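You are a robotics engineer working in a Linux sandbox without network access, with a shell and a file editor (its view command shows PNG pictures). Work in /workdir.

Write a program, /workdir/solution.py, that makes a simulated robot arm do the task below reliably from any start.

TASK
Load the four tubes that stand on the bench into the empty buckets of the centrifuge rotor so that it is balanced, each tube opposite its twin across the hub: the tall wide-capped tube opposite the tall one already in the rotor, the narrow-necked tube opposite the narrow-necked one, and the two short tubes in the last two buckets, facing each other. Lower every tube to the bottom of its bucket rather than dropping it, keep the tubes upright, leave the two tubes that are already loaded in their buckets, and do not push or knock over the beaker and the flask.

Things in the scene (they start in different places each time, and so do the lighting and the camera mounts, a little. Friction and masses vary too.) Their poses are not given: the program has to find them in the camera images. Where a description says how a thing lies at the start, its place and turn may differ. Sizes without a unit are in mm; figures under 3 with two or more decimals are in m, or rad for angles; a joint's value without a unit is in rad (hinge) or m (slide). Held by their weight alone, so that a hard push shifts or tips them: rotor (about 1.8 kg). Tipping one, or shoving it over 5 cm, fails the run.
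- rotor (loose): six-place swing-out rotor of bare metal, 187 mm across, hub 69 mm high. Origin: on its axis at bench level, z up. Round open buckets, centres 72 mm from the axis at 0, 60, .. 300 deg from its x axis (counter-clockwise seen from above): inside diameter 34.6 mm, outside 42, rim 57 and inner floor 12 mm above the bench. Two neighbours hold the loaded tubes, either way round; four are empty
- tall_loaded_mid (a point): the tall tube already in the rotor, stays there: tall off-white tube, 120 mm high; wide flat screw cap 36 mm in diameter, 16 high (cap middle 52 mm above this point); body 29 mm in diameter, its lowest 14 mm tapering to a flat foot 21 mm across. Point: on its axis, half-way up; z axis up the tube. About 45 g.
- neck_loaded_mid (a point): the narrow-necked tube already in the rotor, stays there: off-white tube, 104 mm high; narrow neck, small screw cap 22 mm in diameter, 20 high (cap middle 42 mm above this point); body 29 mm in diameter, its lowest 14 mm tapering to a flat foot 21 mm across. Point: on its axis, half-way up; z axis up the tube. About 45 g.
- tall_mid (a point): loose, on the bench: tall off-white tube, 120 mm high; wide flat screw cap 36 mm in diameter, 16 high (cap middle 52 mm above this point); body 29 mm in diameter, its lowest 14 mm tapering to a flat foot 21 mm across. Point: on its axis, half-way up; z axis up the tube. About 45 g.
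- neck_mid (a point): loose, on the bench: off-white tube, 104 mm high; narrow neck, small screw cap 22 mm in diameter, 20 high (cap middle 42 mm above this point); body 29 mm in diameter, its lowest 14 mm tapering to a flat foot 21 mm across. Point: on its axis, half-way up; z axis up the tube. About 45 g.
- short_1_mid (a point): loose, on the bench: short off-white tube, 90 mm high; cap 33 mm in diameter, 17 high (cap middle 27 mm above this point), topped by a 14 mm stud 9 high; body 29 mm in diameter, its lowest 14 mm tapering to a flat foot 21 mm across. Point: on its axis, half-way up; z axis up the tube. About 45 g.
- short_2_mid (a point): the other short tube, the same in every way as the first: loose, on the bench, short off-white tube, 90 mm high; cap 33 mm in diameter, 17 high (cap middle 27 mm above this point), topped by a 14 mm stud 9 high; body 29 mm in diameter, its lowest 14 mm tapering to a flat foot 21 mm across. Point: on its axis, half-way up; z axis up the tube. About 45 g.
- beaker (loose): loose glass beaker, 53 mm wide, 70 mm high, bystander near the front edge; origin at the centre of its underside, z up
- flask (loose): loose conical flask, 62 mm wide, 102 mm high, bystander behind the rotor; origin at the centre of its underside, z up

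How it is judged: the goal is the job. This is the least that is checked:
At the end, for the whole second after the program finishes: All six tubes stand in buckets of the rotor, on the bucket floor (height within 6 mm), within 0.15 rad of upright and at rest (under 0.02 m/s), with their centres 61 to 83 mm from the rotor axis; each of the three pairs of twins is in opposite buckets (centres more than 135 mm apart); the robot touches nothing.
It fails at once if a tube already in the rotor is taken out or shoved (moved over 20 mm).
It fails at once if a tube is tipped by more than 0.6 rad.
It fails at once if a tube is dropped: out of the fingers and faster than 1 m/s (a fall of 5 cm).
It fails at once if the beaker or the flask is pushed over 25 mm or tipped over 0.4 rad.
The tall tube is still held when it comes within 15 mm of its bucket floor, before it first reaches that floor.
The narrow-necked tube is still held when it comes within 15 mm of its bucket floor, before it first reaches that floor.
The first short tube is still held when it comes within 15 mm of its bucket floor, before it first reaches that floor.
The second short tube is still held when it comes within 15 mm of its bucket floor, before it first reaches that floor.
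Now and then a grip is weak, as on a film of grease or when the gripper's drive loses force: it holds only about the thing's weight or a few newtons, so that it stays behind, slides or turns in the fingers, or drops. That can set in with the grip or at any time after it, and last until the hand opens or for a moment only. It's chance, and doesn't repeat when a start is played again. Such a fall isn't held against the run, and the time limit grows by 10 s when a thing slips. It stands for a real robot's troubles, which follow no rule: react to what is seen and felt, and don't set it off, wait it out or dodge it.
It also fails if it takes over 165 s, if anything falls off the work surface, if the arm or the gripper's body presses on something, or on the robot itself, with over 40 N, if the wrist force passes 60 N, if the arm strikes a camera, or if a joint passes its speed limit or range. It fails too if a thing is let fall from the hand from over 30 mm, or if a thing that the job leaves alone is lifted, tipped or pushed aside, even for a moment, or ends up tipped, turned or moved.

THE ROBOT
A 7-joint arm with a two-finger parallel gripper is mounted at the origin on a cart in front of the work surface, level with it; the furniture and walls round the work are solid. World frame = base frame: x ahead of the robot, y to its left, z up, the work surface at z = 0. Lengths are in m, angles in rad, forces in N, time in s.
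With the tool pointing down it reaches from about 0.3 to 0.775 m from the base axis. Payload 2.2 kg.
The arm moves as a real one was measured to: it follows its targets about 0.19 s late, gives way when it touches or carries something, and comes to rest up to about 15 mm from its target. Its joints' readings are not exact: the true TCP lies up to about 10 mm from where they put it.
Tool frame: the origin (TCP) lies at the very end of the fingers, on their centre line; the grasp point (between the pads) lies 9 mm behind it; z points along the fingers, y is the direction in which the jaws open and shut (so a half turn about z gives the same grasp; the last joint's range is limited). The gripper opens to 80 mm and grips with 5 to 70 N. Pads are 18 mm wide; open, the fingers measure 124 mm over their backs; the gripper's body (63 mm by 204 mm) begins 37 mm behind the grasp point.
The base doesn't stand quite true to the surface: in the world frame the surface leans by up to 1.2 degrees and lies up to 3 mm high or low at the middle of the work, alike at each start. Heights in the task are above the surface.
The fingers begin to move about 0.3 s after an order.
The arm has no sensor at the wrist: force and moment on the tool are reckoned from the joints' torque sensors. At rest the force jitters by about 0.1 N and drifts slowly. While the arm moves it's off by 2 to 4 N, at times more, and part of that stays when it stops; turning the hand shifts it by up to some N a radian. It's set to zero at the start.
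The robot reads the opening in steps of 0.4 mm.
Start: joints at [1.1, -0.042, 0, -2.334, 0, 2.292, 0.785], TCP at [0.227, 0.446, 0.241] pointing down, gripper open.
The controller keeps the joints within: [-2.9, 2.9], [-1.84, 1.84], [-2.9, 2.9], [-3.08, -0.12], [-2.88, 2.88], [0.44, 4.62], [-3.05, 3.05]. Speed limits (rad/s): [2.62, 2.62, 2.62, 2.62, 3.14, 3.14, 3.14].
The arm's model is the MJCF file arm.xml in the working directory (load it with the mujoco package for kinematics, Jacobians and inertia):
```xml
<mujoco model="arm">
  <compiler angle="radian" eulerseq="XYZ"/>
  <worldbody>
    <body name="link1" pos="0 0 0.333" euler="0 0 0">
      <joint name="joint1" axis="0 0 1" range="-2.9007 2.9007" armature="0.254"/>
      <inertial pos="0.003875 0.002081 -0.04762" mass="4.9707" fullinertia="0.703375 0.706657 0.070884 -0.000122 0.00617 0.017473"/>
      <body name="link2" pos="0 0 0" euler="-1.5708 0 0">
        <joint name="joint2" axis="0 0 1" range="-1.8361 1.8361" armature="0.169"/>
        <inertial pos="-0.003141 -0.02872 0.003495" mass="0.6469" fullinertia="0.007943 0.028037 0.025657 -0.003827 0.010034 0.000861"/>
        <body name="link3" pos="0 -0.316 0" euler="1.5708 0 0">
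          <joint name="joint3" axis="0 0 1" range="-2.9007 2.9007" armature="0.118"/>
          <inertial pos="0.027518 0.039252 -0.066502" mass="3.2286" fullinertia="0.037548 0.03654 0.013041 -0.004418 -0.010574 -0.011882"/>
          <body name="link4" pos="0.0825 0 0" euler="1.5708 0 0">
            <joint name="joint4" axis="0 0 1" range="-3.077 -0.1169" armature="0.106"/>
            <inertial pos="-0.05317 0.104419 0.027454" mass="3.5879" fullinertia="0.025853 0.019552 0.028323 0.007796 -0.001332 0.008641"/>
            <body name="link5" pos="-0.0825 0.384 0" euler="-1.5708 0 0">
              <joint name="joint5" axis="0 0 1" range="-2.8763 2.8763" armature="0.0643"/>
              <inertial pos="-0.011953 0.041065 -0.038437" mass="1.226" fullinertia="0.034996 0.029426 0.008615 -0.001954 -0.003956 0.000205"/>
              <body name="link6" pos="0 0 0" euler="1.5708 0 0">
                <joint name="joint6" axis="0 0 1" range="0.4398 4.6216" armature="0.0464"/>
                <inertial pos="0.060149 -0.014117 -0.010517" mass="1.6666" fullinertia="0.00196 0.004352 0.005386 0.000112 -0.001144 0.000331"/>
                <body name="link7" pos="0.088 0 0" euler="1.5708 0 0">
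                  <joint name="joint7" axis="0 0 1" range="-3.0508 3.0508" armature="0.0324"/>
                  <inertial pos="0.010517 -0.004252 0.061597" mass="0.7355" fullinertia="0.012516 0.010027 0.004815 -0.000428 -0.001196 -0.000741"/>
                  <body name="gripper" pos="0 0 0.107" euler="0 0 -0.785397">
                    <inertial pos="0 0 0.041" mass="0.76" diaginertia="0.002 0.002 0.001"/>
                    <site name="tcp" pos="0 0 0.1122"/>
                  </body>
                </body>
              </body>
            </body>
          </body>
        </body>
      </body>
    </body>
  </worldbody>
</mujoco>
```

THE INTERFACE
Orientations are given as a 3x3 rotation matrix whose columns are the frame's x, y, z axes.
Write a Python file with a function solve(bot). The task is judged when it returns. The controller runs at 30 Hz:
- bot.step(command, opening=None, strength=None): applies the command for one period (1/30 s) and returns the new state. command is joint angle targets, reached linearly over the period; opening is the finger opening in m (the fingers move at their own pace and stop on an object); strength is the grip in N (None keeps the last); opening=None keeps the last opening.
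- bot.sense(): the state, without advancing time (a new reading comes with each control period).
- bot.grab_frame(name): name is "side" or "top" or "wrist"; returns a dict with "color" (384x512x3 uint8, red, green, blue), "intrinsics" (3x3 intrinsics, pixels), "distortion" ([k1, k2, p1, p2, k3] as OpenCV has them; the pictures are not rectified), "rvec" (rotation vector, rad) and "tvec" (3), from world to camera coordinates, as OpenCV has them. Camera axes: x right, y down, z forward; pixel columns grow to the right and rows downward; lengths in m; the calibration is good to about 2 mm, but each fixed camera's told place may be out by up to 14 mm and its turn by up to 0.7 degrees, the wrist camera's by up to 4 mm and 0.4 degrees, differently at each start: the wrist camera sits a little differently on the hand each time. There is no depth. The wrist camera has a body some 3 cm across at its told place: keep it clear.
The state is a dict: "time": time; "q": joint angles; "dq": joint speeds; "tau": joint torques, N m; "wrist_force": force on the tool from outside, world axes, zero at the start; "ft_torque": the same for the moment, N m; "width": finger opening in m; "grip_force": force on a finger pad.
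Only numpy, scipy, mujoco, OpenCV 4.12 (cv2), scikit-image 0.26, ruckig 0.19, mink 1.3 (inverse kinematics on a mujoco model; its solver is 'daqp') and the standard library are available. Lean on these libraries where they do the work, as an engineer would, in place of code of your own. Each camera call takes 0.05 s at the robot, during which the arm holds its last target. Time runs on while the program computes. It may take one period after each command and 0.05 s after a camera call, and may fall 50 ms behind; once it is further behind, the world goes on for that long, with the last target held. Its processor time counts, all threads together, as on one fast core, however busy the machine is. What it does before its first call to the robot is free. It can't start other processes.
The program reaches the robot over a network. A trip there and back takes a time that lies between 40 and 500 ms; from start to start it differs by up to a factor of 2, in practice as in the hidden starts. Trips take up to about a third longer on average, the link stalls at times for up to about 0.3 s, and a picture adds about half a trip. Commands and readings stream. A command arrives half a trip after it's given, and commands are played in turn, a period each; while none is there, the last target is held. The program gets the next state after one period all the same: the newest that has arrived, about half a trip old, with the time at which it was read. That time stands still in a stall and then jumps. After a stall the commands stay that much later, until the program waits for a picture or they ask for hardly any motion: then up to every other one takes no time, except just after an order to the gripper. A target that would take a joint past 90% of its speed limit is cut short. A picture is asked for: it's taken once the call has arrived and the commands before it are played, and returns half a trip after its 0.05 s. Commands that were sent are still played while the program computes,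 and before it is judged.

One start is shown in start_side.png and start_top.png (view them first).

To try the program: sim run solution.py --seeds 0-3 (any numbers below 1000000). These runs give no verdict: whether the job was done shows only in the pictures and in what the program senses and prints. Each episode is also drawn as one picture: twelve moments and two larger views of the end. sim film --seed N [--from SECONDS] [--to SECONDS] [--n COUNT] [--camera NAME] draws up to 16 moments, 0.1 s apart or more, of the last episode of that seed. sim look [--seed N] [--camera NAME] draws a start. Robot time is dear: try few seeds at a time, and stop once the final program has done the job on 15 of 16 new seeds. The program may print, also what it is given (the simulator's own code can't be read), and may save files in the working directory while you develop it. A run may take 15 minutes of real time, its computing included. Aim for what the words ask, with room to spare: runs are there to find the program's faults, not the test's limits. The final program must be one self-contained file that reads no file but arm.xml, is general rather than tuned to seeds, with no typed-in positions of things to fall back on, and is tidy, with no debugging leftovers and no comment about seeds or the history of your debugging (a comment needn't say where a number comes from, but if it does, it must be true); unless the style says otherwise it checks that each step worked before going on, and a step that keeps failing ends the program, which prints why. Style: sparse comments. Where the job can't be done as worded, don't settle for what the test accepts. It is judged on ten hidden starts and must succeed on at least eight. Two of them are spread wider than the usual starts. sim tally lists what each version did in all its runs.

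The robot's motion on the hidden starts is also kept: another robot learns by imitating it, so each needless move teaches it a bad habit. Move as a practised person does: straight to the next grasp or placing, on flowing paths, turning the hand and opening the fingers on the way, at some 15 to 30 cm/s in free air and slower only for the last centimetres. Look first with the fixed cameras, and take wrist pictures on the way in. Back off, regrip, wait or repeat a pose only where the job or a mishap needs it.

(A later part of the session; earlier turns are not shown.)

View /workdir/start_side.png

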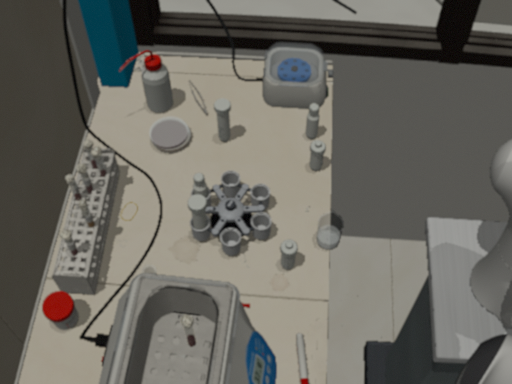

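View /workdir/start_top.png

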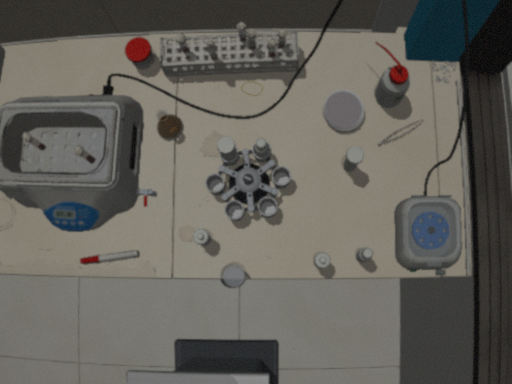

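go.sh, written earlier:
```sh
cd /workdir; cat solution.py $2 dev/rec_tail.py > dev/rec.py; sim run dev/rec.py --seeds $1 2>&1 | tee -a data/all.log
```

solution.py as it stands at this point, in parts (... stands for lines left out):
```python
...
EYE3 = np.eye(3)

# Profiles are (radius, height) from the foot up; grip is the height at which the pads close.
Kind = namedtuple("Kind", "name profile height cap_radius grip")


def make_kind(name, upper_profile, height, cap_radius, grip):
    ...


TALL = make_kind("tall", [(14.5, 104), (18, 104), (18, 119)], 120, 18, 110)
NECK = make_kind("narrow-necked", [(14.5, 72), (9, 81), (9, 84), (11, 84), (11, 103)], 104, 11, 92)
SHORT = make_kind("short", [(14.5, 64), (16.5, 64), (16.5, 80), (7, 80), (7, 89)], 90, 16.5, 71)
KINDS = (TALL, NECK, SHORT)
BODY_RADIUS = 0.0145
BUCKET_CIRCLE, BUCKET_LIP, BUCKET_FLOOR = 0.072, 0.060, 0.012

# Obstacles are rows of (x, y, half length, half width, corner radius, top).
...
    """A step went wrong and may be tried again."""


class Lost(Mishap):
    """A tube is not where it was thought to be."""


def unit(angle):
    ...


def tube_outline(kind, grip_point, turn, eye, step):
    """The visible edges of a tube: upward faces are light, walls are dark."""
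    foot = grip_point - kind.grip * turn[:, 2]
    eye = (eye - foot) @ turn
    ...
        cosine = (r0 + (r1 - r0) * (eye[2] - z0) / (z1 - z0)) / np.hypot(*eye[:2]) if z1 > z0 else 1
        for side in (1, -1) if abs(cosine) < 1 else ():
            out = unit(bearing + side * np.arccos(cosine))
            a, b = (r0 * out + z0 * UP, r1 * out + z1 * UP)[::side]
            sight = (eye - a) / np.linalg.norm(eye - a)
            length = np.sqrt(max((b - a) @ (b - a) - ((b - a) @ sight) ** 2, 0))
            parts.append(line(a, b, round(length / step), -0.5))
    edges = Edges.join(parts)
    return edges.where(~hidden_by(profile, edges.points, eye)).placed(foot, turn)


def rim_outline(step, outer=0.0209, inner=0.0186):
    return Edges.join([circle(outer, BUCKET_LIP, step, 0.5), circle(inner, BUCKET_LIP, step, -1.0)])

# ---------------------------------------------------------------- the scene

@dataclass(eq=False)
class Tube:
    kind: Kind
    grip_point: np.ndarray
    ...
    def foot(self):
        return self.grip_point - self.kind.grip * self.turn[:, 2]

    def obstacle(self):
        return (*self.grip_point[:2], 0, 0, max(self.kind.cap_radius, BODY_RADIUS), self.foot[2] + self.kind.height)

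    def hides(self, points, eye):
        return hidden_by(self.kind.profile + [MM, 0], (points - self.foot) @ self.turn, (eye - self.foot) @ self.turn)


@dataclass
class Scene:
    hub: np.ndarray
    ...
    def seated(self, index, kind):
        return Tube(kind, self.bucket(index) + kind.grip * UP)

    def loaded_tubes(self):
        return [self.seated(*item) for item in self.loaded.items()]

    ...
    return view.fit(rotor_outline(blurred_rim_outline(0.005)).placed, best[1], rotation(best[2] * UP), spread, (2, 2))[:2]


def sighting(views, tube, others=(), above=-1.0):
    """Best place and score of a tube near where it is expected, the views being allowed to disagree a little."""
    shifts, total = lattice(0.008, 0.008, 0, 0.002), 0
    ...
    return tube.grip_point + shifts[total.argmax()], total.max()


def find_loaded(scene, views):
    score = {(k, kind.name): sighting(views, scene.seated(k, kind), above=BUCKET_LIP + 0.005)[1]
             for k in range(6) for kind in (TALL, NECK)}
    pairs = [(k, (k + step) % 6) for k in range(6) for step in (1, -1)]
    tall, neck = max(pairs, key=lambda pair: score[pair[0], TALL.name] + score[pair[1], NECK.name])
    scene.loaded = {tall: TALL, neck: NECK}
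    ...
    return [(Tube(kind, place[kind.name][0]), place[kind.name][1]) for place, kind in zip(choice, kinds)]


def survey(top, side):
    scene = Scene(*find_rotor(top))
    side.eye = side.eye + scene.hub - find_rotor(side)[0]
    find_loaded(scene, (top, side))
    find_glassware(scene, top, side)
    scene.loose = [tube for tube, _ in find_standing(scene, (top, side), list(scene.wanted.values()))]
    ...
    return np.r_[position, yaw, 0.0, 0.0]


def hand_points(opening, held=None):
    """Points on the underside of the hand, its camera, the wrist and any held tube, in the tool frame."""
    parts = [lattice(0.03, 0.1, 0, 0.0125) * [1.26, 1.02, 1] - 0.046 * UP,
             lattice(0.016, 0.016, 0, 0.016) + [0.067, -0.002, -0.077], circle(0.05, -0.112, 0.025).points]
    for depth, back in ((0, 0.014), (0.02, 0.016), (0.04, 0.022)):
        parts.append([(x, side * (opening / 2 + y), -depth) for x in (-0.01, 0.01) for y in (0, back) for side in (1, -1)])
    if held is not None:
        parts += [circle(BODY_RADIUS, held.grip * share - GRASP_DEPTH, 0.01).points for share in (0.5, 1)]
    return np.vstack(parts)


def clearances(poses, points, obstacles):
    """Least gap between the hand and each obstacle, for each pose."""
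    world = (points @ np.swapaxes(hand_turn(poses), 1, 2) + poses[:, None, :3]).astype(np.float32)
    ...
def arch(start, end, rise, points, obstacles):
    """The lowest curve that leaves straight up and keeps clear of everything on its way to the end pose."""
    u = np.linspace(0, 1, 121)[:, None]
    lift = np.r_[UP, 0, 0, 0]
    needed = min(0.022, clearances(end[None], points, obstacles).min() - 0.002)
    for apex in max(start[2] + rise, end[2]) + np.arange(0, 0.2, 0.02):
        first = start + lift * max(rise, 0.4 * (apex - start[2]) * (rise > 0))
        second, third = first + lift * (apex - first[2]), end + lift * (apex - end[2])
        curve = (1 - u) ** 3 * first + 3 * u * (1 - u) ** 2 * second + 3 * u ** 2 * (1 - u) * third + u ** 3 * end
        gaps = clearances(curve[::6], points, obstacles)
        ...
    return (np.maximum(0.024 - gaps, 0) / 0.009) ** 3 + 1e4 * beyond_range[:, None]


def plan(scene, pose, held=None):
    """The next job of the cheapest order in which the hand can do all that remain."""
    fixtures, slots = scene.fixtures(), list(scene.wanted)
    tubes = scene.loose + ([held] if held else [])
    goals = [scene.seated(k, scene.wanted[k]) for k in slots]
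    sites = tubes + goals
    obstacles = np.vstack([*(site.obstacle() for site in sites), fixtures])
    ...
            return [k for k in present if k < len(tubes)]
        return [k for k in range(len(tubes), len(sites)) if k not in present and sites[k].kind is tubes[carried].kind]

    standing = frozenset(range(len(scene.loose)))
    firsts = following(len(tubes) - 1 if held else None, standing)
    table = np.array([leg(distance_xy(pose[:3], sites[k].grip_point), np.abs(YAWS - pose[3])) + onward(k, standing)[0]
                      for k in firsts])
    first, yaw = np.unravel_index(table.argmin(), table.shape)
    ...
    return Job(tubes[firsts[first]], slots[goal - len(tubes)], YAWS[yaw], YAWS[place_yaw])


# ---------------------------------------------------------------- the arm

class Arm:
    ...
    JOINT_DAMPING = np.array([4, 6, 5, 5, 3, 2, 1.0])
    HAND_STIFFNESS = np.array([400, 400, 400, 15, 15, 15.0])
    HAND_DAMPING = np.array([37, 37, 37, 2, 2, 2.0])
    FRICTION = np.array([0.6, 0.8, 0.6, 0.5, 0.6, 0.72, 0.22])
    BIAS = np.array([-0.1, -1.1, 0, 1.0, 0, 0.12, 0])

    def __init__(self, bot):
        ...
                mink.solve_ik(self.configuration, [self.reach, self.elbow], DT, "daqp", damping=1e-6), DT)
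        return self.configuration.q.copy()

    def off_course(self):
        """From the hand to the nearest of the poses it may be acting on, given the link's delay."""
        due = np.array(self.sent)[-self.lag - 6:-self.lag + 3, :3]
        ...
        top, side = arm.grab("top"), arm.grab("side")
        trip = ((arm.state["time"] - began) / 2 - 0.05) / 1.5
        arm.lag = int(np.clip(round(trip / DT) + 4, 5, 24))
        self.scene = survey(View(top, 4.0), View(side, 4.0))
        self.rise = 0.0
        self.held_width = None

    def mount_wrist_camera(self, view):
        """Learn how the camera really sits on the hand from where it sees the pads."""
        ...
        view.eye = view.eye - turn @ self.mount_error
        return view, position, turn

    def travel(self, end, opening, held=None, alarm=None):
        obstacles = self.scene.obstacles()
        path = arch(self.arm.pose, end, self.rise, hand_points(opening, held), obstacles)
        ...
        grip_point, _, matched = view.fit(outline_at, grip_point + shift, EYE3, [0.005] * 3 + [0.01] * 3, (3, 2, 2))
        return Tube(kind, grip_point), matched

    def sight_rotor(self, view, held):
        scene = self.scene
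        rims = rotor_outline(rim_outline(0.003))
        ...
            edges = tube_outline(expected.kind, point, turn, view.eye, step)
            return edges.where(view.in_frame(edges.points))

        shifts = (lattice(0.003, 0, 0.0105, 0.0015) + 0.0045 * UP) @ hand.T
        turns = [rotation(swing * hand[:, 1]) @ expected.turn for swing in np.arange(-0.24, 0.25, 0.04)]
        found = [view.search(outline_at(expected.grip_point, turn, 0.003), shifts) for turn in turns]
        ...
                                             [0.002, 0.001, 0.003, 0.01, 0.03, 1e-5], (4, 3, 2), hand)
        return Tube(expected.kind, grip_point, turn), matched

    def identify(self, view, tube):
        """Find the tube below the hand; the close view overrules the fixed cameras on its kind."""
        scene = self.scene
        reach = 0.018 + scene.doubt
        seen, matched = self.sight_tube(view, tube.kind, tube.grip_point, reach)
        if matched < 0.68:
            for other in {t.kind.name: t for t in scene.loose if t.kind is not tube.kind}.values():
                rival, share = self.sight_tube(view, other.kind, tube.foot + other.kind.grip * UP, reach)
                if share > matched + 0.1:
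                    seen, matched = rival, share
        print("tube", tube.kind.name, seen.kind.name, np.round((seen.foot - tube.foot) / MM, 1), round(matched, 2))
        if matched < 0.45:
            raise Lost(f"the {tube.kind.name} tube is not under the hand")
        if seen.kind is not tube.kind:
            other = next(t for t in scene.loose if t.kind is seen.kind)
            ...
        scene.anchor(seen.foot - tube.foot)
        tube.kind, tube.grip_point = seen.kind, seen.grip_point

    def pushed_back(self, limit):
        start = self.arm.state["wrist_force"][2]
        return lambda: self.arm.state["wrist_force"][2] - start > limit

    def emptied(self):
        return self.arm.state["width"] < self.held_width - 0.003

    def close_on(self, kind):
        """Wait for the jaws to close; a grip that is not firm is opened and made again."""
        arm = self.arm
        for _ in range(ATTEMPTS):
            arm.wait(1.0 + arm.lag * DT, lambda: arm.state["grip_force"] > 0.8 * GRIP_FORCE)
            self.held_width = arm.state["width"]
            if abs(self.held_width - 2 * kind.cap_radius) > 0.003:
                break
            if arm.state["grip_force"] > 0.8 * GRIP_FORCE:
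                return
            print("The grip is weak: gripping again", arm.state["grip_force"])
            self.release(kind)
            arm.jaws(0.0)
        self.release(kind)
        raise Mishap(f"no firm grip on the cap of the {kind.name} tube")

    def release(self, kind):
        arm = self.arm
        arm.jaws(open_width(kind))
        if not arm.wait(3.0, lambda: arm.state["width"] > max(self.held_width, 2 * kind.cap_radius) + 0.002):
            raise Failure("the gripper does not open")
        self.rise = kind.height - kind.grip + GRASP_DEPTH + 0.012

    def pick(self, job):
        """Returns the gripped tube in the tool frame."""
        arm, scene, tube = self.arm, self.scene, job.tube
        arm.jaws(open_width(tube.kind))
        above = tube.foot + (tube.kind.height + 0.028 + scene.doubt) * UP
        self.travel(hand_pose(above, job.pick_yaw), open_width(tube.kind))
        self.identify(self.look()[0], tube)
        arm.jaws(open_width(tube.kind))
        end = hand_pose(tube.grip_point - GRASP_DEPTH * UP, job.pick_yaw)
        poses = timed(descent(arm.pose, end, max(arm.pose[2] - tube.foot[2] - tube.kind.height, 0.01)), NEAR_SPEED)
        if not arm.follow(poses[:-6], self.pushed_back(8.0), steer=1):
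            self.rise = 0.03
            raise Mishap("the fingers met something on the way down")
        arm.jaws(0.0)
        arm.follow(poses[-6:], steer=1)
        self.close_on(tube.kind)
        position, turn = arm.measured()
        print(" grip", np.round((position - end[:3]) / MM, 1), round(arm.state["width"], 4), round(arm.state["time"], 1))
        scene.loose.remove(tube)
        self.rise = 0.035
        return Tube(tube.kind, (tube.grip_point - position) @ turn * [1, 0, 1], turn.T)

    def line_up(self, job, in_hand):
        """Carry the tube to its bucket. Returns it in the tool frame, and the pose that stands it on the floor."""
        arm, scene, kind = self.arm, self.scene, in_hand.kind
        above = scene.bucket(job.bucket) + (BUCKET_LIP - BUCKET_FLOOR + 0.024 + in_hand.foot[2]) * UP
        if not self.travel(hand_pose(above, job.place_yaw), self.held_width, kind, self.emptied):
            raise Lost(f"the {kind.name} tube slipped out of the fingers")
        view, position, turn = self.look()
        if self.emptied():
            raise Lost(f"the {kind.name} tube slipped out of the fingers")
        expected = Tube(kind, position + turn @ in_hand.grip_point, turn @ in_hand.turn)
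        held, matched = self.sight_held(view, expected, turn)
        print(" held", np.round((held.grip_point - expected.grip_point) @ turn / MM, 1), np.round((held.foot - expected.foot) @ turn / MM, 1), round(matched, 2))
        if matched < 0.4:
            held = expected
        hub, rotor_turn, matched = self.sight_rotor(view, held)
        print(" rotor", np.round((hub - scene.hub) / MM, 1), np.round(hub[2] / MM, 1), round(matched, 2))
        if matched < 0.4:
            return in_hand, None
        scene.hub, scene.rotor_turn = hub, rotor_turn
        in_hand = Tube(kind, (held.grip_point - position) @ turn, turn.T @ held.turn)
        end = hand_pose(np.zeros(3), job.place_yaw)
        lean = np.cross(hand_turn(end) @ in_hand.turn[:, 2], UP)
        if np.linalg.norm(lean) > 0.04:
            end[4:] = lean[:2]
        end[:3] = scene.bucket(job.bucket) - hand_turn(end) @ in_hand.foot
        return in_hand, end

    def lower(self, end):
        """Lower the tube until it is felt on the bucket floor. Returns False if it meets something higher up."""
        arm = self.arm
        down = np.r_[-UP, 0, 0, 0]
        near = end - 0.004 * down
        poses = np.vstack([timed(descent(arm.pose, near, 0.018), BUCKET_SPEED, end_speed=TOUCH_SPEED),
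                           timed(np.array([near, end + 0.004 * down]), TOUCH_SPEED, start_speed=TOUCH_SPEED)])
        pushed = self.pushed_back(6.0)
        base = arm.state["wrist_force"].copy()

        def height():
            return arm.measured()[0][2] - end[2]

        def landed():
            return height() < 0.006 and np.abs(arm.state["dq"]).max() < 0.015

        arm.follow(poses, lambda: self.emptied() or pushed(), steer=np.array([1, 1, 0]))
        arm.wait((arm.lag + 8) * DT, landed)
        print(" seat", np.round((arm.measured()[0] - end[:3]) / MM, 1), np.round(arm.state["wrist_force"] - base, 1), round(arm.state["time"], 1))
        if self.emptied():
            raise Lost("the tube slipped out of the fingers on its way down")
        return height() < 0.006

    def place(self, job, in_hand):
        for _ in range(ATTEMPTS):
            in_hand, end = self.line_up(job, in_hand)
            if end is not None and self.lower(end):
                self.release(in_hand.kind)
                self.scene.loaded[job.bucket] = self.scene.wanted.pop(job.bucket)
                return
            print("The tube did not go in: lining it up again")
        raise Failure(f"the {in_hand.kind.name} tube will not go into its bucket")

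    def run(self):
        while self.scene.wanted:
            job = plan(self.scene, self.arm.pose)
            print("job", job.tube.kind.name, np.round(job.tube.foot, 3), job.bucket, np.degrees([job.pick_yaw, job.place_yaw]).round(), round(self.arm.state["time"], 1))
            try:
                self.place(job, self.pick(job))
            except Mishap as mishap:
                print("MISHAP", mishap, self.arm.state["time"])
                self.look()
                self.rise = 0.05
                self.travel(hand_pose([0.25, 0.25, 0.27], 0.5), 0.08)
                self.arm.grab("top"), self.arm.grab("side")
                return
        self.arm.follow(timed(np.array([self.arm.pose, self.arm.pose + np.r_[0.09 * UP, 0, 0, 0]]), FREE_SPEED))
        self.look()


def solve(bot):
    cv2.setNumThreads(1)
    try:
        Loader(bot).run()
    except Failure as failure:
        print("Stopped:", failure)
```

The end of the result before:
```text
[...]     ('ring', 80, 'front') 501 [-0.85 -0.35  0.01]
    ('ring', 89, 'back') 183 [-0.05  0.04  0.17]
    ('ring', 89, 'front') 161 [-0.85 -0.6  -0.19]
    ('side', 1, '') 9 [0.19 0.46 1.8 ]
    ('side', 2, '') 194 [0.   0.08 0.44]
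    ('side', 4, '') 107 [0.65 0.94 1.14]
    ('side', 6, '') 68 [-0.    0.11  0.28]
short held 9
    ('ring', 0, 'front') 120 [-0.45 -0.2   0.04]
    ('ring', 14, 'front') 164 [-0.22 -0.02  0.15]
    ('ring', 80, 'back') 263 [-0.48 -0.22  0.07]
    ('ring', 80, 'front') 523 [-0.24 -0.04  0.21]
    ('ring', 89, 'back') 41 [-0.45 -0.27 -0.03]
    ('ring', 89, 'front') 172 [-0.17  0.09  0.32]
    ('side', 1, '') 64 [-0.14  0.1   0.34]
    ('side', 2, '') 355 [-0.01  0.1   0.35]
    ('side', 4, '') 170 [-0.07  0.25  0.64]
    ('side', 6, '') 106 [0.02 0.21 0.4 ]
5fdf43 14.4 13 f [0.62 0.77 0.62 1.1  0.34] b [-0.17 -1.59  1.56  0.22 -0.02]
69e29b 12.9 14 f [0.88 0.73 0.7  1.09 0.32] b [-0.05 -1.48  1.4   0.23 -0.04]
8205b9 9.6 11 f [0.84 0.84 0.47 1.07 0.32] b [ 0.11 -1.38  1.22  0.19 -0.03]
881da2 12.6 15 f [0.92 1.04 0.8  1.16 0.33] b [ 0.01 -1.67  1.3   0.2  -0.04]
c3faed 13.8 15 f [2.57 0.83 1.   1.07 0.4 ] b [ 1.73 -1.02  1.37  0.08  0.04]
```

```bash
cd /workdir; python - <<'E'
s=open('solution.py').read()
def rep(a,b):
    global s
    assert s.count(a)==1,(s.count(a),a); s=s.replace(a,b)
rep("[(14.5, 72), (9, 81), (9, 84), (11, 84), (11, 103)]","[(14.5, 72.7), (9, 81), (9, 85), (11, 85), (11, 102.7)]")
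rep("(16.5, 80), (7, 80), (7, 89)]","(16.5, 80.2), (7, 80.2), (7, 89.7)]")
rep("[0.6, 0.8, 0.6, 0.5, 0.6, 0.72, 0.22]","[0.72, 0.8, 0.6, 0.6, 0.6, 0.92, 0.28]")
rep("[-0.1, -1.1, 0, 1.0, 0, 0.12, 0]","[-0.05, -1.4, 0, 1.3, 0, 0.18, -0.03]")
rep("BODY_RADIUS = 0.0145\n","BODY_RADIUS, CAP_RIBS = 0.0145, 0.0008\n")
rep('''            a, b = (r0 * out + z0 * UP, r1 * out + z1 * UP)[::side]
''','''            ribs = CAP_RIBS * (r0 == r1 == kind.cap_radius)
            a, b = ((r0 + ribs) * out + z0 * UP, (r1 + ribs) * out + z1 * UP)[::side]
''')
rep('''    edges = Edges.join(parts)
    return edges.where(~hidden_by''','''    edges = Edges.join(parts)
    if turn[2, 2] < 0.5:
        edges.polarity[:] = 0
    return edges.where(~hidden_by''')
rep('''"""The visible edges of a tube: upward faces are light, walls are dark."""''','''"""The visible edges of a tube. When it stands, its upward faces are light and its walls dark."""''')
rep('''    def obstacle(self):
        return (*self.grip_point[:2], 0, 0, max(self.kind.cap_radius, BODY_RADIUS), self.foot[2] + self.kind.height)
''','''    @property
    def upright(self):
        return self.turn[2, 2] > 0.5

    def obstacle(self):
        if self.upright:
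            return (*self.grip_point[:2], 0, 0, max(self.kind.cap_radius, BODY_RADIUS), self.foot[2] + self.kind.height)
        middle = self.foot + self.kind.height / 2 * self.turn[:, 2]
        return (*middle[:2], 0, 0, self.kind.height / 2, middle[2] + 0.02)

    def seen_in(self, frame_position, frame_turn):
        return Tube(self.kind, (self.grip_point - frame_position) @ frame_turn, frame_turn.T @ self.turn)
''')
rep('''@dataclass
class Scene:''','''def lying(kind, under_middle, heading):
    """A tube on its side, its cap pointing along the heading."""
    slope = 0.04 * (kind.cap_radius > BODY_RADIUS)
    turn = rotation(heading * UP) @ rotation([0, np.pi / 2 - slope, 0])
    middle = under_middle + (BODY_RADIUS + slope * (kind.height / 2 - 0.014)) * UP
    return Tube(kind, middle + (kind.grip - kind.height / 2) * turn[:, 2], turn)


@dataclass
class Scene:''')
# sighting: heights relative
rep('''def sighting(views, tube, others=(), above=-1.0):''','''def sighting(views, tube, others=(), above=-np.inf):''')
rep('''def find_loaded(scene, views):
    score = {(k, kind.name): sighting(views, scene.seated(k, kind), above=BUCKET_LIP + 0.005)[1]
             for k in range(6) for kind in (TALL, NECK)}
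''','''def bucket_score(scene, views, index, kind):
    return sighting(views, scene.seated(index, kind), above=scene.hub[2] + BUCKET_LIP + 0.005)[1]


def find_loaded(scene, views):
    score = {(k, kind.name): bucket_score(scene, views, k, kind) for k in range(6) for kind in (TALL, NECK)}
''')
rep('''def survey(top, side):
    scene = Scene(*find_rotor(top))
    side.eye = side.eye + scene.hub - find_rotor(side)[0]
''','''def find_lying(scene, views, kind):
    """The most likely place for a tube on its side, and its score."""
    top = views[0]

    def outline(tube):
        return tube_outline(kind, tube.grip_point, tube.turn, top.eye, 0.007)

    guesses = []
    for heading in np.radians(np.arange(0, 360, 8)):
        scores = top.sweep(lambda cell: outline(lying(kind, cell, heading)), tile=80)
        scores[distance_xy(BENCH_GRID, scene.hub) < 0.09] = -1
        guesses.append((scores.max(), BENCH_GRID.reshape(-1, 3)[scores.argmax()], heading))
    tubes = [lying(kind, cell, heading + nudge) for _, cell, heading in sorted(guesses, key=lambda g: -g[0])[:8]
             for nudge in (-0.05, 0, 0.05)]
    found = [sighting(views, tube, scene.loaded_tubes()) for tube in tubes]
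    best = np.argmax([score for _, score in found])
    return Tube(kind, found[best][0], tubes[best].turn), found[best][1]


def survey(top, side):
    scene = Scene(*find_rotor(top))
    side.eye = side.eye + scene.hub - find_rotor(side)[0]
''')
rep('''def hand_points(opening, held=None):
''','''def hand_points(opening, in_hand=None):
''')
rep('''    if held is not None:
        parts += [circle(BODY_RADIUS, held.grip * share - GRASP_DEPTH, 0.01).points for share in (0.5, 1)]
''','''    if in_hand is not None:
        parts += [circle(BODY_RADIUS, height, 0.01).placed(in_hand.foot, in_hand.turn).points for height in (0, 0.04)]
''')
a=s.index("def clearances(");b=s.index("def arch(")
s=s[:a]+'''def gaps_to(points, obstacles):
    x, y, z = (points[..., k, None].astype(np.float32) for k in range(3))
    ox, oy, half_x, half_y, radius, top = obstacles.T.astype(np.float32)
    dx, dy = np.maximum(np.abs(x - ox) - half_x, 0), np.maximum(np.abs(y - oy) - half_y, 0)
    return np.maximum(np.sqrt(dx * dx + dy * dy) - radius, z - top)


def clearances(poses, points, obstacles):
    """Least gap between the hand and each obstacle, for each pose."""
    return gaps_to(points @ np.swapaxes(hand_turn(poses), 1, 2) + poses[:, None, :3], obstacles).min(1)


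'''+s[b:]
rep('''def hand_points(''','''def raised(pose, height):
    return pose + np.r_[height * UP, 0, 0, 0]


def slanted_pose(grip_point, yaw, slant):
    """The pads at the grip point, the fingers leaning by the slant towards the camera's side."""
    pose = np.r_[grip_point, yaw, slant * unit(yaw - np.pi / 2)[:2]]
    pose[:3] -= hand_turn(pose) @ (-GRASP_DEPTH * UP)
    return pose


def hand_points(''')
rep('''    lift = np.r_[UP, 0, 0, 0]
''','')
rep('''start + lift * max(rise, 0.4 * (apex - start[2]) * (rise > 0))''','''raised(start, max(rise, 0.4 * (apex - start[2]) * (rise > 0)))''')
rep('''first + lift * (apex - first[2]), end + lift * (apex - end[2])''','''raised(first, apex - first[2]), raised(end, apex - end[2])''')
# planner: no held case
rep("def plan(scene, pose, held=None):","def plan(scene, pose):")
rep("    tubes = scene.loose + ([held] if held else [])\n","    tubes = scene.loose\n")
rep('''    standing = frozenset(range(len(scene.loose)))
    firsts = following(len(tubes) - 1 if held else None, standing)
''','''    standing = frozenset(range(len(tubes)))
''')
a=s.index("    table = np.array([leg(distance_xy(pose");b=s.index("# ---------------------------------------------------------------- the arm")
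s=s[:a]+'''    table = np.array([leg(distance_xy(pose[:3], tube.grip_point), np.abs(YAWS - pose[3])) + onward(k, standing)[0]
                      for k, tube in enumerate(tubes)])
    first, yaw = np.unravel_index(table.argmin(), table.shape)
    goal, place_yaw = onward(int(first), standing)[1][yaw]
    return Job(tubes[first], slots[goal - len(tubes)], YAWS[yaw], YAWS[place_yaw])


'''+s[b:]
rep('''    def off_course(self):''','''    def room_along(self, poses, obstacles):
        """Least gap of the wrist and forearm along a path; negative also if the joints cannot follow it."""
        room, joints = np.inf, self.joints
        for pose in poses:
            before, joints = joints, self.solve(pose)
            margin = np.minimum(joints - self.model.jnt_range[:, 0], self.model.jnt_range[:, 1] - joints).min()
            missed = np.linalg.norm(self.forward(joints)[0] - pose[:3])
            if margin < 0.08 or missed > 0.002 or np.abs(joints - before).max() > 2.0 * DT:
                room = -np.inf
                break
            elbow, wrist, flange, hand = (self.data.body(name).xpos for name in ("link4", "link6", "link7", "gripper"))
            centres = np.array([0.3 * elbow + 0.7 * wrist, wrist, flange, hand])
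            room = min(room, (gaps_to(centres, obstacles).min(1) - [0.08, 0.075, 0.055, 0.045]).min())
        self.configuration.update(self.joints)
        return room

    def off_course(self):''')
rep('''        self.scene = survey(View(top, 4.0), View(side, 4.0))
''','''        self.first_views = View(top, 4.0), View(side, 4.0)
        self.scene = survey(*self.first_views)
        self.home = arm.pose
''')
a=s.index("    def travel(");b=s.index("    def sight_rotor(")
s=s[:a]+'''    def route(self, start, end, rise, opening, in_hand=None):
        return timed(arch(start, end, rise, hand_points(opening, in_hand), self.scene.obstacles()), FREE_SPEED)

    def travel(self, end, opening, in_hand=None, alarm=None):
        poses, self.rise = self.route(self.arm.pose, end, self.rise, opening, in_hand), 0.0
        return self.arm.follow(poses, alarm)

    def sight_tube(self, view, tube, reach):
        def outline_at(point, turn, step=0.0015):
            edges = tube_outline(tube.kind, point, turn, view.eye, step)
            return edges.where(view.in_frame(edges.points))

        point = tube.grip_point + view.search(outline_at(tube.grip_point, tube.turn, 0.004), lattice(reach, reach, 0, 0.0016))[0]
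        point = point + view.search(outline_at(point, tube.turn, 0.003), lattice(0.004, 0.004, 0.004, 0.001))[0]
        point, turn, matched = view.fit(outline_at, point, tube.turn, [0.005, 0.005, 0.002, 0.005, 0.005, 0.05], (3, 2, 2))
        return Tube(tube.kind, point, EYE3 if tube.upright else turn), matched

'''+s[b:]
a=s.index("        shifts = (lattice(0.003, 0, 0.0105");b=s.index("    def identify(")
s=s[:a]+'''        shifts = (lattice(0.003, 0, 0.009, 0.0015) + 0.006 * UP) @ hand.T
        options = []
        for swing in np.arange(-0.24, 0.25, 0.04):
            turn = rotation(swing * hand[:, 1]) @ expected.turn
            scores = view.support(outline_at(expected.grip_point, turn, 0.003), shifts)
            scores -= 0.6 * abs(swing) + 15 * np.linalg.norm(shifts, axis=1)
            options.append((scores.max(), expected.grip_point + shifts[scores.argmax()], turn))
        _, point, turn = max(options, key=lambda option: option[0])
        point, turn, matched = view.fit(outline_at, point, turn, [0.001, 0.001, 0.0004, 0.01, 0.01, 1e-5], (4, 3, 2), hand)
        return Tube(expected.kind, point, turn), matched

'''+s[b:]
rep("self.sight_tube(view, tube.kind, tube.grip_point, reach)","self.sight_tube(view, tube, reach)")
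rep("self.sight_tube(view, other.kind, tube.foot + other.kind.grip * UP, reach)","self.sight_tube(view, Tube(other.kind, tube.foot + other.kind.grip * UP), reach)")
a=s.index("    def pushed_back(");b=s.index("def solve(bot)")
s=s[:a]+'''    def pushed_back(self, limit):
        start = self.arm.state["wrist_force"][2]
        return lambda: self.arm.state["wrist_force"][2] - start > limit

    def firm(self):
        return self.arm.state["grip_force"] > 0.6 * GRIP_FORCE

    def emptied(self):
        if self.slipped_at is None and self.arm.state["width"] < self.held_width - 0.003:
            self.slipped_at = self.arm.measured()[0]
        return self.slipped_at is not None

    def check_held(self, kind):
        if self.emptied():
            raise Slip(f"the {kind.name} tube slipped out of the fingers")

    def release(self, kind):
        arm = self.arm
        arm.jaws(open_width(kind))
        if not arm.wait(3.0, lambda: arm.state["width"] > 2 * kind.cap_radius + 0.003):
            raise Failure("the gripper does not open")
        self.rise = kind.height - kind.grip + GRASP_DEPTH + 0.012

    def take(self, tube, path):
        """Go down the path and close on the cap. Returns the tube in the tool frame."""
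        arm, kind = self.arm, tube.kind
        poses = timed(path, NEAR_SPEED)
        self.rise = 0.035
        if not arm.follow(poses[:-6], self.pushed_back(8.0), steer=1):
            raise Mishap("the fingers met something on the way down")
        arm.jaws(0.0)
        arm.follow(poses[-6:], steer=1)
        closed = arm.wait(1.0 + arm.lag * DT, self.firm)
        self.held_width, self.slipped_at = arm.state["width"], None
        print(" grip", np.round((arm.measured()[0] - path[-1][:3]) / MM, 1), round(arm.state["width"], 4), round(arm.state["time"], 1))
        if not closed or abs(self.held_width - 2 * kind.cap_radius) > 0.003:
            self.release(kind)
            raise Mishap(f"no firm grip on the cap of the {kind.name} tube")
        self.scene.loose.remove(tube)
        in_hand = tube.seen_in(*arm.measured())
        in_hand.grip_point[1] = 0.0
        return in_hand

    def pick(self, job):
        arm, tube = self.arm, job.tube
        arm.jaws(open_width(tube.kind))
        above = tube.foot + (tube.kind.height + 0.028 + self.scene.doubt) * UP
        self.travel(hand_pose(above, job.pick_yaw), open_width(tube.kind))
        planned = tube.kind
        self.identify(self.look()[0], tube)
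        if tube.kind is not planned:
            raise Mishap(f"this is the {tube.kind.name} tube, not the {planned.name} one")
        end = hand_pose(tube.grip_point - GRASP_DEPTH * UP, job.pick_yaw)
        return self.take(tube, descent(arm.pose, end, max(arm.pose[2] - tube.foot[2] - tube.kind.height, 0.01)))

    def carry(self, end, in_hand):
        """Lift the tube and take it to the end pose. A grip that fades as the lift begins is made again."""
        arm, start, rise = self.arm, self.arm.pose, self.rise

        def faded_at_once():
            return not self.firm() and arm.pose[2] < start[2] + 0.008

        for _ in range(ATTEMPTS):
            if self.travel(end, self.held_width, in_hand, lambda: self.emptied() or faded_at_once()):
                return
            self.check_held(in_hand.kind)
            print("The grip is weak: gripping again")
            arm.follow(timed(np.array([arm.pose, start]), BUCKET_SPEED))
            self.release(in_hand.kind)
            arm.jaws(0.0)
            arm.wait(1.0 + arm.lag * DT, self.firm)
            self.rise = rise
        raise Failure("the gripper keeps losing its force")

    def line_up(self, job, in_hand):
        """Look down the tube at the rotor. Returns the tube in the tool frame, and the pose that seats it."""
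        scene, kind = self.scene, in_hand.kind
        view, position, turn = self.look()
        self.check_held(kind)
        expected = Tube(kind, position + turn @ in_hand.grip_point, turn @ in_hand.turn)
        held, matched = self.sight_held(view, expected, turn)
        print(" held", np.round((held.grip_point - expected.grip_point) @ turn / MM, 1), np.round((held.foot - expected.foot) @ turn / MM, 1), round(matched, 2))
        if matched < 0.4:
            held = expected
        in_hand = held.seen_in(position, turn)
        hub, rotor_turn, matched = self.sight_rotor(view, held)
        print(" rotor", np.round((hub - scene.hub) / MM, 1), np.round(hub[2] / MM, 1), round(matched, 2))
        if matched < 0.4:
            return in_hand, None
        scene.hub, scene.rotor_turn = hub, rotor_turn
        end = hand_pose(np.zeros(3), job.place_yaw)
        lean = np.cross(hand_turn(end) @ in_hand.turn[:, 2], UP)
        if np.linalg.norm(lean) > 0.05:
            end[4:] = lean[:2]
        end[:3] = scene.bucket(job.bucket) - hand_turn(end) @ in_hand.foot
        return in_hand, end

    def lower(self, end, kind):
        """Lower the tube until its foot stops the hand. Returns False if that happens too high up."""
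        arm = self.arm
        near, past = raised(end, 0.004), raised(end, -0.004)
        poses = np.vstack([timed(descent(arm.pose, near, 0.018), BUCKET_SPEED, end_speed=TOUCH_SPEED),
                           timed(np.array([near, past]), TOUCH_SPEED, start_speed=TOUCH_SPEED)])
        pushed = self.pushed_back(6.0)

        def height():
            return arm.measured()[0][2] - end[2]

        def landed():
            return height() < 0.006 and np.abs(arm.state["dq"]).max() < 0.012

        arm.follow(poses, lambda: self.emptied() or pushed(), steer=np.array([1, 1, 0]))
        arm.wait((arm.lag + 8) * DT, lambda: self.emptied() or landed())
        print(" seat", np.round((arm.measured()[0] - end[:3]) / MM, 1), round(arm.state["time"], 1))
        self.check_held(kind)
        if height() < -0.003:
            arm.follow(timed(np.array([arm.pose, raised(arm.pose, -0.004)]), TOUCH_SPEED))
        return height() < 0.006

    def place(self, job, in_hand):
        scene = self.scene
        for attempt in range(ATTEMPTS):
            above = scene.bucket(job.bucket) + (BUCKET_LIP - BUCKET_FLOOR + 0.024 + in_hand.foot[2]) * UP
            if attempt == 0:
                self.carry(hand_pose(above, job.place_yaw), in_hand)
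            else:
                print("The tube is not in its bucket yet: lining it up again")
                self.rise = max(above[2] - self.arm.pose[2], 0.0)
                self.travel(hand_pose(above + 0.006 * attempt * UP, job.place_yaw), self.held_width, in_hand)
            in_hand, end = self.line_up(job, in_hand)
            if end is not None and self.lower(end, in_hand.kind):
                self.release(in_hand.kind)
                scene.fill(job.bucket)
                return
        raise Failure(f"the {in_hand.kind.name} tube will not go into its bucket")

    # ------------------------------------------------------------ after a slip

    def after_slip(self, job):
        """A tube that slipped at its own place or at its bucket is looked for there first."""
        arm, scene, kind = self.arm, self.scene, job.tube.kind
        arm.jaws(open_width(kind))
        if distance_xy(self.slipped_at, job.tube.grip_point) < 0.012:
            scene.loose.append(job.tube)
            self.rise = 0.0
            return
        self.rise = 0.03
        if distance_xy(self.slipped_at, scene.bucket(job.bucket)) < 0.02:
            seated = scene.seated(job.bucket, kind)
            self.travel(hand_pose(seated.grip_point + 0.09 * UP, arm.pose[3]), open_width(kind))
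            seen, matched = self.sight_tube(self.look()[0], seated, 0.006)
            print(" in bucket?", matched, seen.grip_point - seated.grip_point)
            if matched > 0.4 and np.linalg.norm(seen.grip_point - seated.grip_point) < 0.009:
                scene.fill(job.bucket)
                return
        self.search()

    def search(self):
        """Clear the fixed cameras' view and find again every tube that is still to be loaded."""
        arm, scene = self.arm, self.scene
        self.travel(self.home, 0.08)
        views = View(arm.grab("top"), 4.0), View(arm.grab("side"), 4.0)
        for view in views:
            view.eye = view.eye + (scene.hub - find_rotor(view)[0]) * [1, 1, 0] + scene.hub[2] * UP * 0
        scene.loose = [tube for tube in scene.loose if sighting(views, tube, scene.loaded_tubes())[1] > 0.55]
        missing = list(scene.wanted.values())
        for tube in scene.loose:
            missing.remove(tube.kind)
        raise Failure("searching")

    def run(self):
        scene, mishaps = self.scene, 0
        while scene.wanted:
            job = plan(scene, self.arm.pose)
            print("job", job.tube.kind.name, np.round(job.tube.foot, 3), job.bucket, np.degrees([job.pick_yaw, job.place_yaw]).round(), round(self.arm.state["time"], 1))
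            try:
                self.place(job, self.pick(job))
                mishaps = 0
            except Mishap as mishap:
                mishaps += 1
                if mishaps > ATTEMPTS:
                    raise Failure(f"too many mishaps in a row, the last: {mishap}") from mishap
                print(f"Mishap: {mishap}")
                if isinstance(mishap, Slip):
                    self.after_slip(job)
                elif isinstance(mishap, Missing):
                    self.search()
        self.arm.follow(timed(np.array([self.arm.pose, raised(self.arm.pose, 0.08)]), FREE_SPEED))


'''+s[b:]
rep('''class Lost(Mishap):
    """A tube is not where it was thought to be."""
''','''class Missing(Mishap):
    """A tube is not where it was thought to be."""


class Slip(Mishap):
    """A tube has left the fingers."""
''')
rep("raise Lost(","raise Missing(")
rep("        self.held_width = None\n","        self.held_width = self.slipped_at = None\n")
rep('''    def loaded_tubes(self):''','''    def fill(self, index):
        self.loaded[index] = self.wanted.pop(index)

    def loaded_tubes(self):''')
rep('''Kind = namedtuple("Kind", "name profile height cap_radius grip")
''','''@dataclass(frozen=True, eq=False)
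class Kind:
    name: str
    profile: np.ndarray
    height: float
    cap_radius: float
    grip: float
''')
open('solution.py','w').write(s)
E
bash dev/go.sh 8-13
```

```text
seed 8: ran (43.3 s, 0.53 s of it while the program computed)
  peaks (forces smoothed over 0.04 s; joint_speed as a share of its limit): {'wrist_N': 4.64, 'joint_speed': 0.47}
  printed:
    job short [ 0.376 -0.278  0.   ] 0 [25. 10.] 1.7
    tube short short [-4.7  1.1  1.6] 0.84
     grip [-0.5  0.8  0.5] 0.0324 8.0
     held [ 0.4  0.1 -0.1] [ 0.5  0.3 -0.1] 0.74
     rotor [ 2.9 -3.9  3.8] 5.3 0.73
     seat [-0.2 -1.  -2. ] 13.1
    job narrow-necked [ 0.459 -0.039  0.002] 5 [65. 85.] 13.9
    tube narrow-necked narrow-necked [ 2.9 -4.   1.6] 0.82
     grip [ 2.  -1.4 -0.3] 0.0215 17.9
     held [-1.1  0.1  1.5] [-0.9 -0.2  1.5] 0.58
     rotor [ 0.6 -2.6 -2.2] 3.1 0.82
     seat [-0.9  0.1 -2.2] 22.9
    job short [ 0.481 -0.339  0.002] 3 [95. 75.] 23.7
    tube short short [ 2.9 -2.7  1.3] 0.85
     grip [-0.1 -0.6 -0.4] 0.0324 27.4
     held [ 0.4 -0.1  0. ] [0.3 0.  0. ] 0.68
     rotor [-0.9  2.1 -0.4] 2.7 0.9
     seat [-0.3  1.1 -0.2] 31.5
    job tall [ 0.529 -0.399  0.002] 4 [50. 30.] 32.3
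    tube tall tall [-0.8 -2.7 -1.3] 0.78
     grip [-0.5 -4.8 -2.2] 0.0347 35.8
     held [ 0.1  0.2 -1.5] [-4.6 -0.6 -1.6] 0.56
     rotor [-1.6 -1.6 -0.6] 2.1 0.9
     seat [-0.9 -2.7 -0.7] 40.0
    WEAK 1 [(17.82, 0.0)] [(17.82, 0.0)]
    LOG ef9b40
seed 9: ran (43.35 s, 0.52 s of it while the program computed)
  peaks (forces smoothed over 0.04 s; joint_speed as a share of its limit): {'wrist_N': 4.32, 'joint_speed': 0.56}
  printed:
    job short [ 0.41  -0.156  0.   ] 0 [ 20. -15.] 1.7
    tube short short [-18.2 -11.2   3.5] 0.8
     grip [-0.6  0.5  0.7] 0.0324 7.7
     held [-1.3  0.1  0. ] [ 1.3 -0.2 -0. ] 0.68
     rotor [ 3.7 -2.8  1.3] 4.8 0.82
     seat [-0.3 -0.6 -0.4] 12.7
    job narrow-necked [0.536 0.041 0.003] 5 [ -75. -100.] 13.5
    tube narrow-necked narrow-necked [5.5 0.7 3. ] 0.68
     grip [0.7 0.6 0.1] 0.0215 17.3
     held [-1.5  0.3  1.5] [-1.1  0.8  1.5] 0.65
     rotor [-0.5 -0.6 -1.3] 3.6 0.91
     seat [-1.2 -0.3 -0.2] 22.1
    job tall [ 0.604 -0.339  0.003] 4 [-125. -105.] 22.8
    tube tall tall [ 2.4 -3.   0.8] 0.73
     grip [ 0.   2.1 -1.6] 0.0355 26.4
     held [-2.9  0.2  3. ] [ 1.5 -0.3  2.9] 0.67
     rotor [-0.8  0.4 -0.6] 3.0 0.63
     seat [ 1.3  0.  -2.5] 30.8
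    job short [ 0.546 -0.357  0.003] 3 [-80. -50.] 31.6
    tube short short [ 0.9 -2.5  2. ] 0.54
     grip [-1.3 -0.5 -1.2] 0.0324 35.2
     held [-2.7 -0.   1.5] [ 0.2 -0.4  1.5] 0.63
     rotor [-0.6  2.2 -0.1] 2.8 0.88
     seat [0.4 1.  1.3] 40.0
    WEAK 138 [(17.53, 19.9), (17.56, 19.5), (17.59, 19.3)] [(22.71, 19.3), (35.16, 0.0)]
    LOG 8b19ec
seed 10: ran (41.99 s, 0.61 s of it while the program computed)
  peaks (forces smoothed over 0.04 s; joint_speed as a share of its limit): {'wrist_N': 3.99, 'joint_speed': 0.45}
  printed:
    job short [ 0.438 -0.24   0.   ] 2 [120. 120.] 1.4
    tube short short [  2.4 -13.6  -1.8] 0.77
     grip [0.4 0.5 0.5] 0.0324 7.6
     held [ 1.5  0.1 -3.1] [ 1.8 -0.1 -3.1] 0.66
     rotor [-0.  -0.9  5. ] 3.2 0.75
     seat [-0.8 -1.4 -1.5] 11.5
    job short [ 0.602 -0.344 -0.002] 5 [95. 50.] 12.3
    tube short short [-2.3 -5.4  4.6] 0.8
     grip [-0.8  0.7  1.1] 0.0324 15.9
     held [0.4 0.  0. ] [0.4 0.4 0. ] 0.64
     rotor [-1.8 -2.1  0.8] 4.0 0.75
     seat [-0.8 -0.6 -0.4] 21.0
    job narrow-necked [ 0.578 -0.41  -0.002] 0 [55. 60.] 21.7
    tube narrow-necked narrow-necked [-6.4 -6.3  2.2] 0.9
     grip [1.1 0.8 1.1] 0.0215 25.5
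     held [ 0.2 -0.1 -0.1] [ 0.7 -0.3 -0.1] 0.7
     rotor [ 1.3 -0.   0.7] 4.7 0.55
     seat [-0.9  0.5 -2.4] 30.5
    job tall [ 0.54   0.022 -0.002] 1 [50. 45.] 31.2
    tube tall tall [-1.   0.5  6.9] 0.9
     grip [-0.5 -3.  -0.9] 0.0355 34.8
     held [ 0.1  0.1 -1.5] [-4.6 -0.1 -1.6] 0.64
     rotor [-0.6  1.2 -0.6] 4.1 0.79
     seat [-0.8 -0.2  2.1] 38.8
    LOG ffe506
seed 11: ran (45.24 s, 0.57 s of it while the program computed)
  peaks (forces smoothed over 0.04 s; joint_speed as a share of its limit): {'wrist_N': 4.47, 'joint_speed': 0.35}
  printed:
    job short [ 0.382 -0.374  0.   ] 2 [95. 95.] 1.3
    tube short short [12.2 -9.9 -2.1] 0.75
     grip [0.8 0.8 0.8] 0.0324 7.8
     held [-1.3  0.  -0. ] [-1.1  0.2 -0. ] 0.56
     rotor [7.7 1.2 7.3] 5.2 0.68
     seat [ 0.2  0.  -2.1] 13.2
    job narrow-necked [ 0.43  -0.012 -0.002] 1 [90. 65.] 13.9
    tube narrow-necked narrow-necked [7.2 0.9 3.6] 0.79
     grip [ 2.6 -0.4 -0.7] 0.0215 16.9
     held [ 0.2  0.1 -1.5] [ 0.6 -1.2 -1.5] 0.7
     rotor [-0.1 -2.3 -0.1] 5.1 0.56
     seat [-0.9 -0.4 -1.7] 21.3
    job short [ 0.57  -0.398 -0.002] 5 [ 90. 160.] 22.0
    tube short short [ 1.8 -3.6  0.7] 0.84
     grip [-0.4  0.4  0.3] 0.0324 26.2
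     held [ 1.7  0.2 -3. ] [ 1.6  0.5 -3. ] 0.77
     rotor [-0.4  0.8 -1.7] 3.4 0.86
     seat [-0.1  0.5 -1.5] 30.8
    job tall [ 0.51  -0.302 -0.002] 0 [145. 120.] 31.5
    tube tall tall [5.2 0.6 3.3] 0.75
     grip [-0.1 -1.6 -1.1] 0.0355 34.8
    The grip is weak: gripping again
     held [ 1.7  0.1 -3.1] [ 2.2  0.5 -3.1] 0.83
     rotor [ 1.2 -1.8  0.4] 3.8 0.92
     seat [-0.2 -2.1  1.2] 42.1
    WEAK 42 [(22.01, 0.0), (35.04, 10.8), (35.08, 8.6)] [(36.34, 8.1), (36.38, 8.1)]
    LOG ad07c4
seed 12: ran (41.22 s, 0.55 s of it while the program computed)
  peaks (forces smoothed over 0.04 s; joint_speed as a share of its limit): {'wrist_N': 4.16, 'joint_speed': 0.38}
  printed:
    job short [ 0.414 -0.144  0.   ] 0 [55. 40.] 1.1
    tube short short [ -3.2 -15.9   2.2] 0.79
     grip [-0.6  0.4  0. ] 0.0324 6.6
     held [-1.6  0.1 -0.1] [ 1.4 -0.  -0.1] 0.64
     rotor [ 2.  -3.8  1.9] 4.1 0.73
     seat [-0.7 -0.6 -0.7] 11.2
    job short [ 0.597 -0.406  0.002] 3 [  5. -25.] 11.9
    tube short short [-3.5 -3.4  3.8] 0.61
     grip [0.4 1.4 0.3] 0.0324 16.0
     held [-0.2  0.1 -0.1] [-0.   0.8 -0.1] 0.62
     rotor [-0.2  4.4 -0. ] 4.1 0.9
     seat [ 1.2 -0.2  3.1] 21.0
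    job narrow-necked [ 0.523 -0.374  0.002] 1 [20. 75.] 21.6
    tube narrow-necked narrow-necked [-3.5 -4.1 -1.1] 0.9
     grip [ 0.4  1.3 -0.9] 0.0215 25.4
     held [ 0.2  0.1 -0. ] [ 0.8  0.2 -0. ] 0.71
     rotor [ 2.2 -4.4  1.1] 5.2 0.61
     seat [-0.3 -0.7 -2. ] 30.6
    job tall [0.455 0.078 0.002] 2 [80. 55.] 31.2
    tube tall tall [ 5.3 -2.6  4.1] 0.86
     grip [ 0.5 -0.9 -1.6] 0.0355 34.4
     held [ 0.2  0.  -0.1] [ 1.2 -0.6 -0.1] 0.87
     rotor [-1.   1.1 -0.5] 4.7 0.84
     seat [ 0.5 -0.7  1.5] 38.2
    LOG d27889
seed 13: ran (39.68 s, 0.7 s of it while the program computed)
  peaks (forces smoothed over 0.04 s; joint_speed as a share of its limit): {'wrist_N': 4.8, 'joint_speed': 0.42}
  printed:
    job short [0.436 0.016 0.   ] 0 [65. 65.] 1.1
    tube short short [-12.5 -20.1  -0.5] 0.56
     grip [-0.1  0.1  0.2] 0.0324 6.4
     held [ 2.9 -0.  -3. ] [ 5.7 -0.3 -3.1] 0.58
     rotor [-0.4  0.5  4.4] 3.9 0.73
     seat [-0.5  0.3 -1.1] 10.8
    job narrow-necked [ 0.442 -0.26  -0.   ] 1 [30. -5.] 11.5
    tube narrow-necked narrow-necked [-4.9  3.   3.1] 0.84
     grip [ 0.3 -1.1  0.5] 0.0215 15.5
     held [-0.2 -0.1 -0. ] [ 0.1 -0.2 -0. ] 0.72
     rotor [-0.4  1.5  1.6] 5.5 0.82
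     seat [-0.9  0.8 -1. ] 19.8
    job tall [ 0.536 -0.274 -0.   ] 2 [  0. -15.] 20.4
    tube tall tall [-5.8  2.5  3.4] 0.73
     grip [-0.8 -3.2  0.9] 0.0355 24.2
     held [ 0.4 -0.  -1.5] [-0.1 -1.  -1.5] 0.51
     rotor [-0.8  0.7 -0.8] 4.8 0.9
     seat [ 0.4 -0.2  0.8] 28.2
    job short [ 0.49 -0.33 -0.  ] 3 [-40. -55.] 28.8
    tube short short [-6.4  7.8  0.5] 0.62
     grip [1.  0.3 0.6] 0.0324 32.4
     held [-0.1  0.4 -0. ] [ 2.4  0.5 -0.1] 0.55
     rotor [-1.2  1.2 -1.8] 2.9 0.92
     seat [ 0.1  0.3 -1.9] 36.6
    WEAK 1 [(24.18, 0.0)] [(24.18, 0.0)]
    LOG 2a1244
seed 8 drawn, picture: /workdir/pics/film_28_8.png
seed 9 drawn, picture: /workdir/pics/film_28_9.png
seed 10 drawn, picture: /workdir/pics/film_28_10.png
seed 11 drawn, picture: /workdir/pics/film_28_11.png
seed 12 drawn, picture: /workdir/pics/film_28_12.png
seed 13 drawn, picture: /workdir/pics/film_28_13.png
6 run
```

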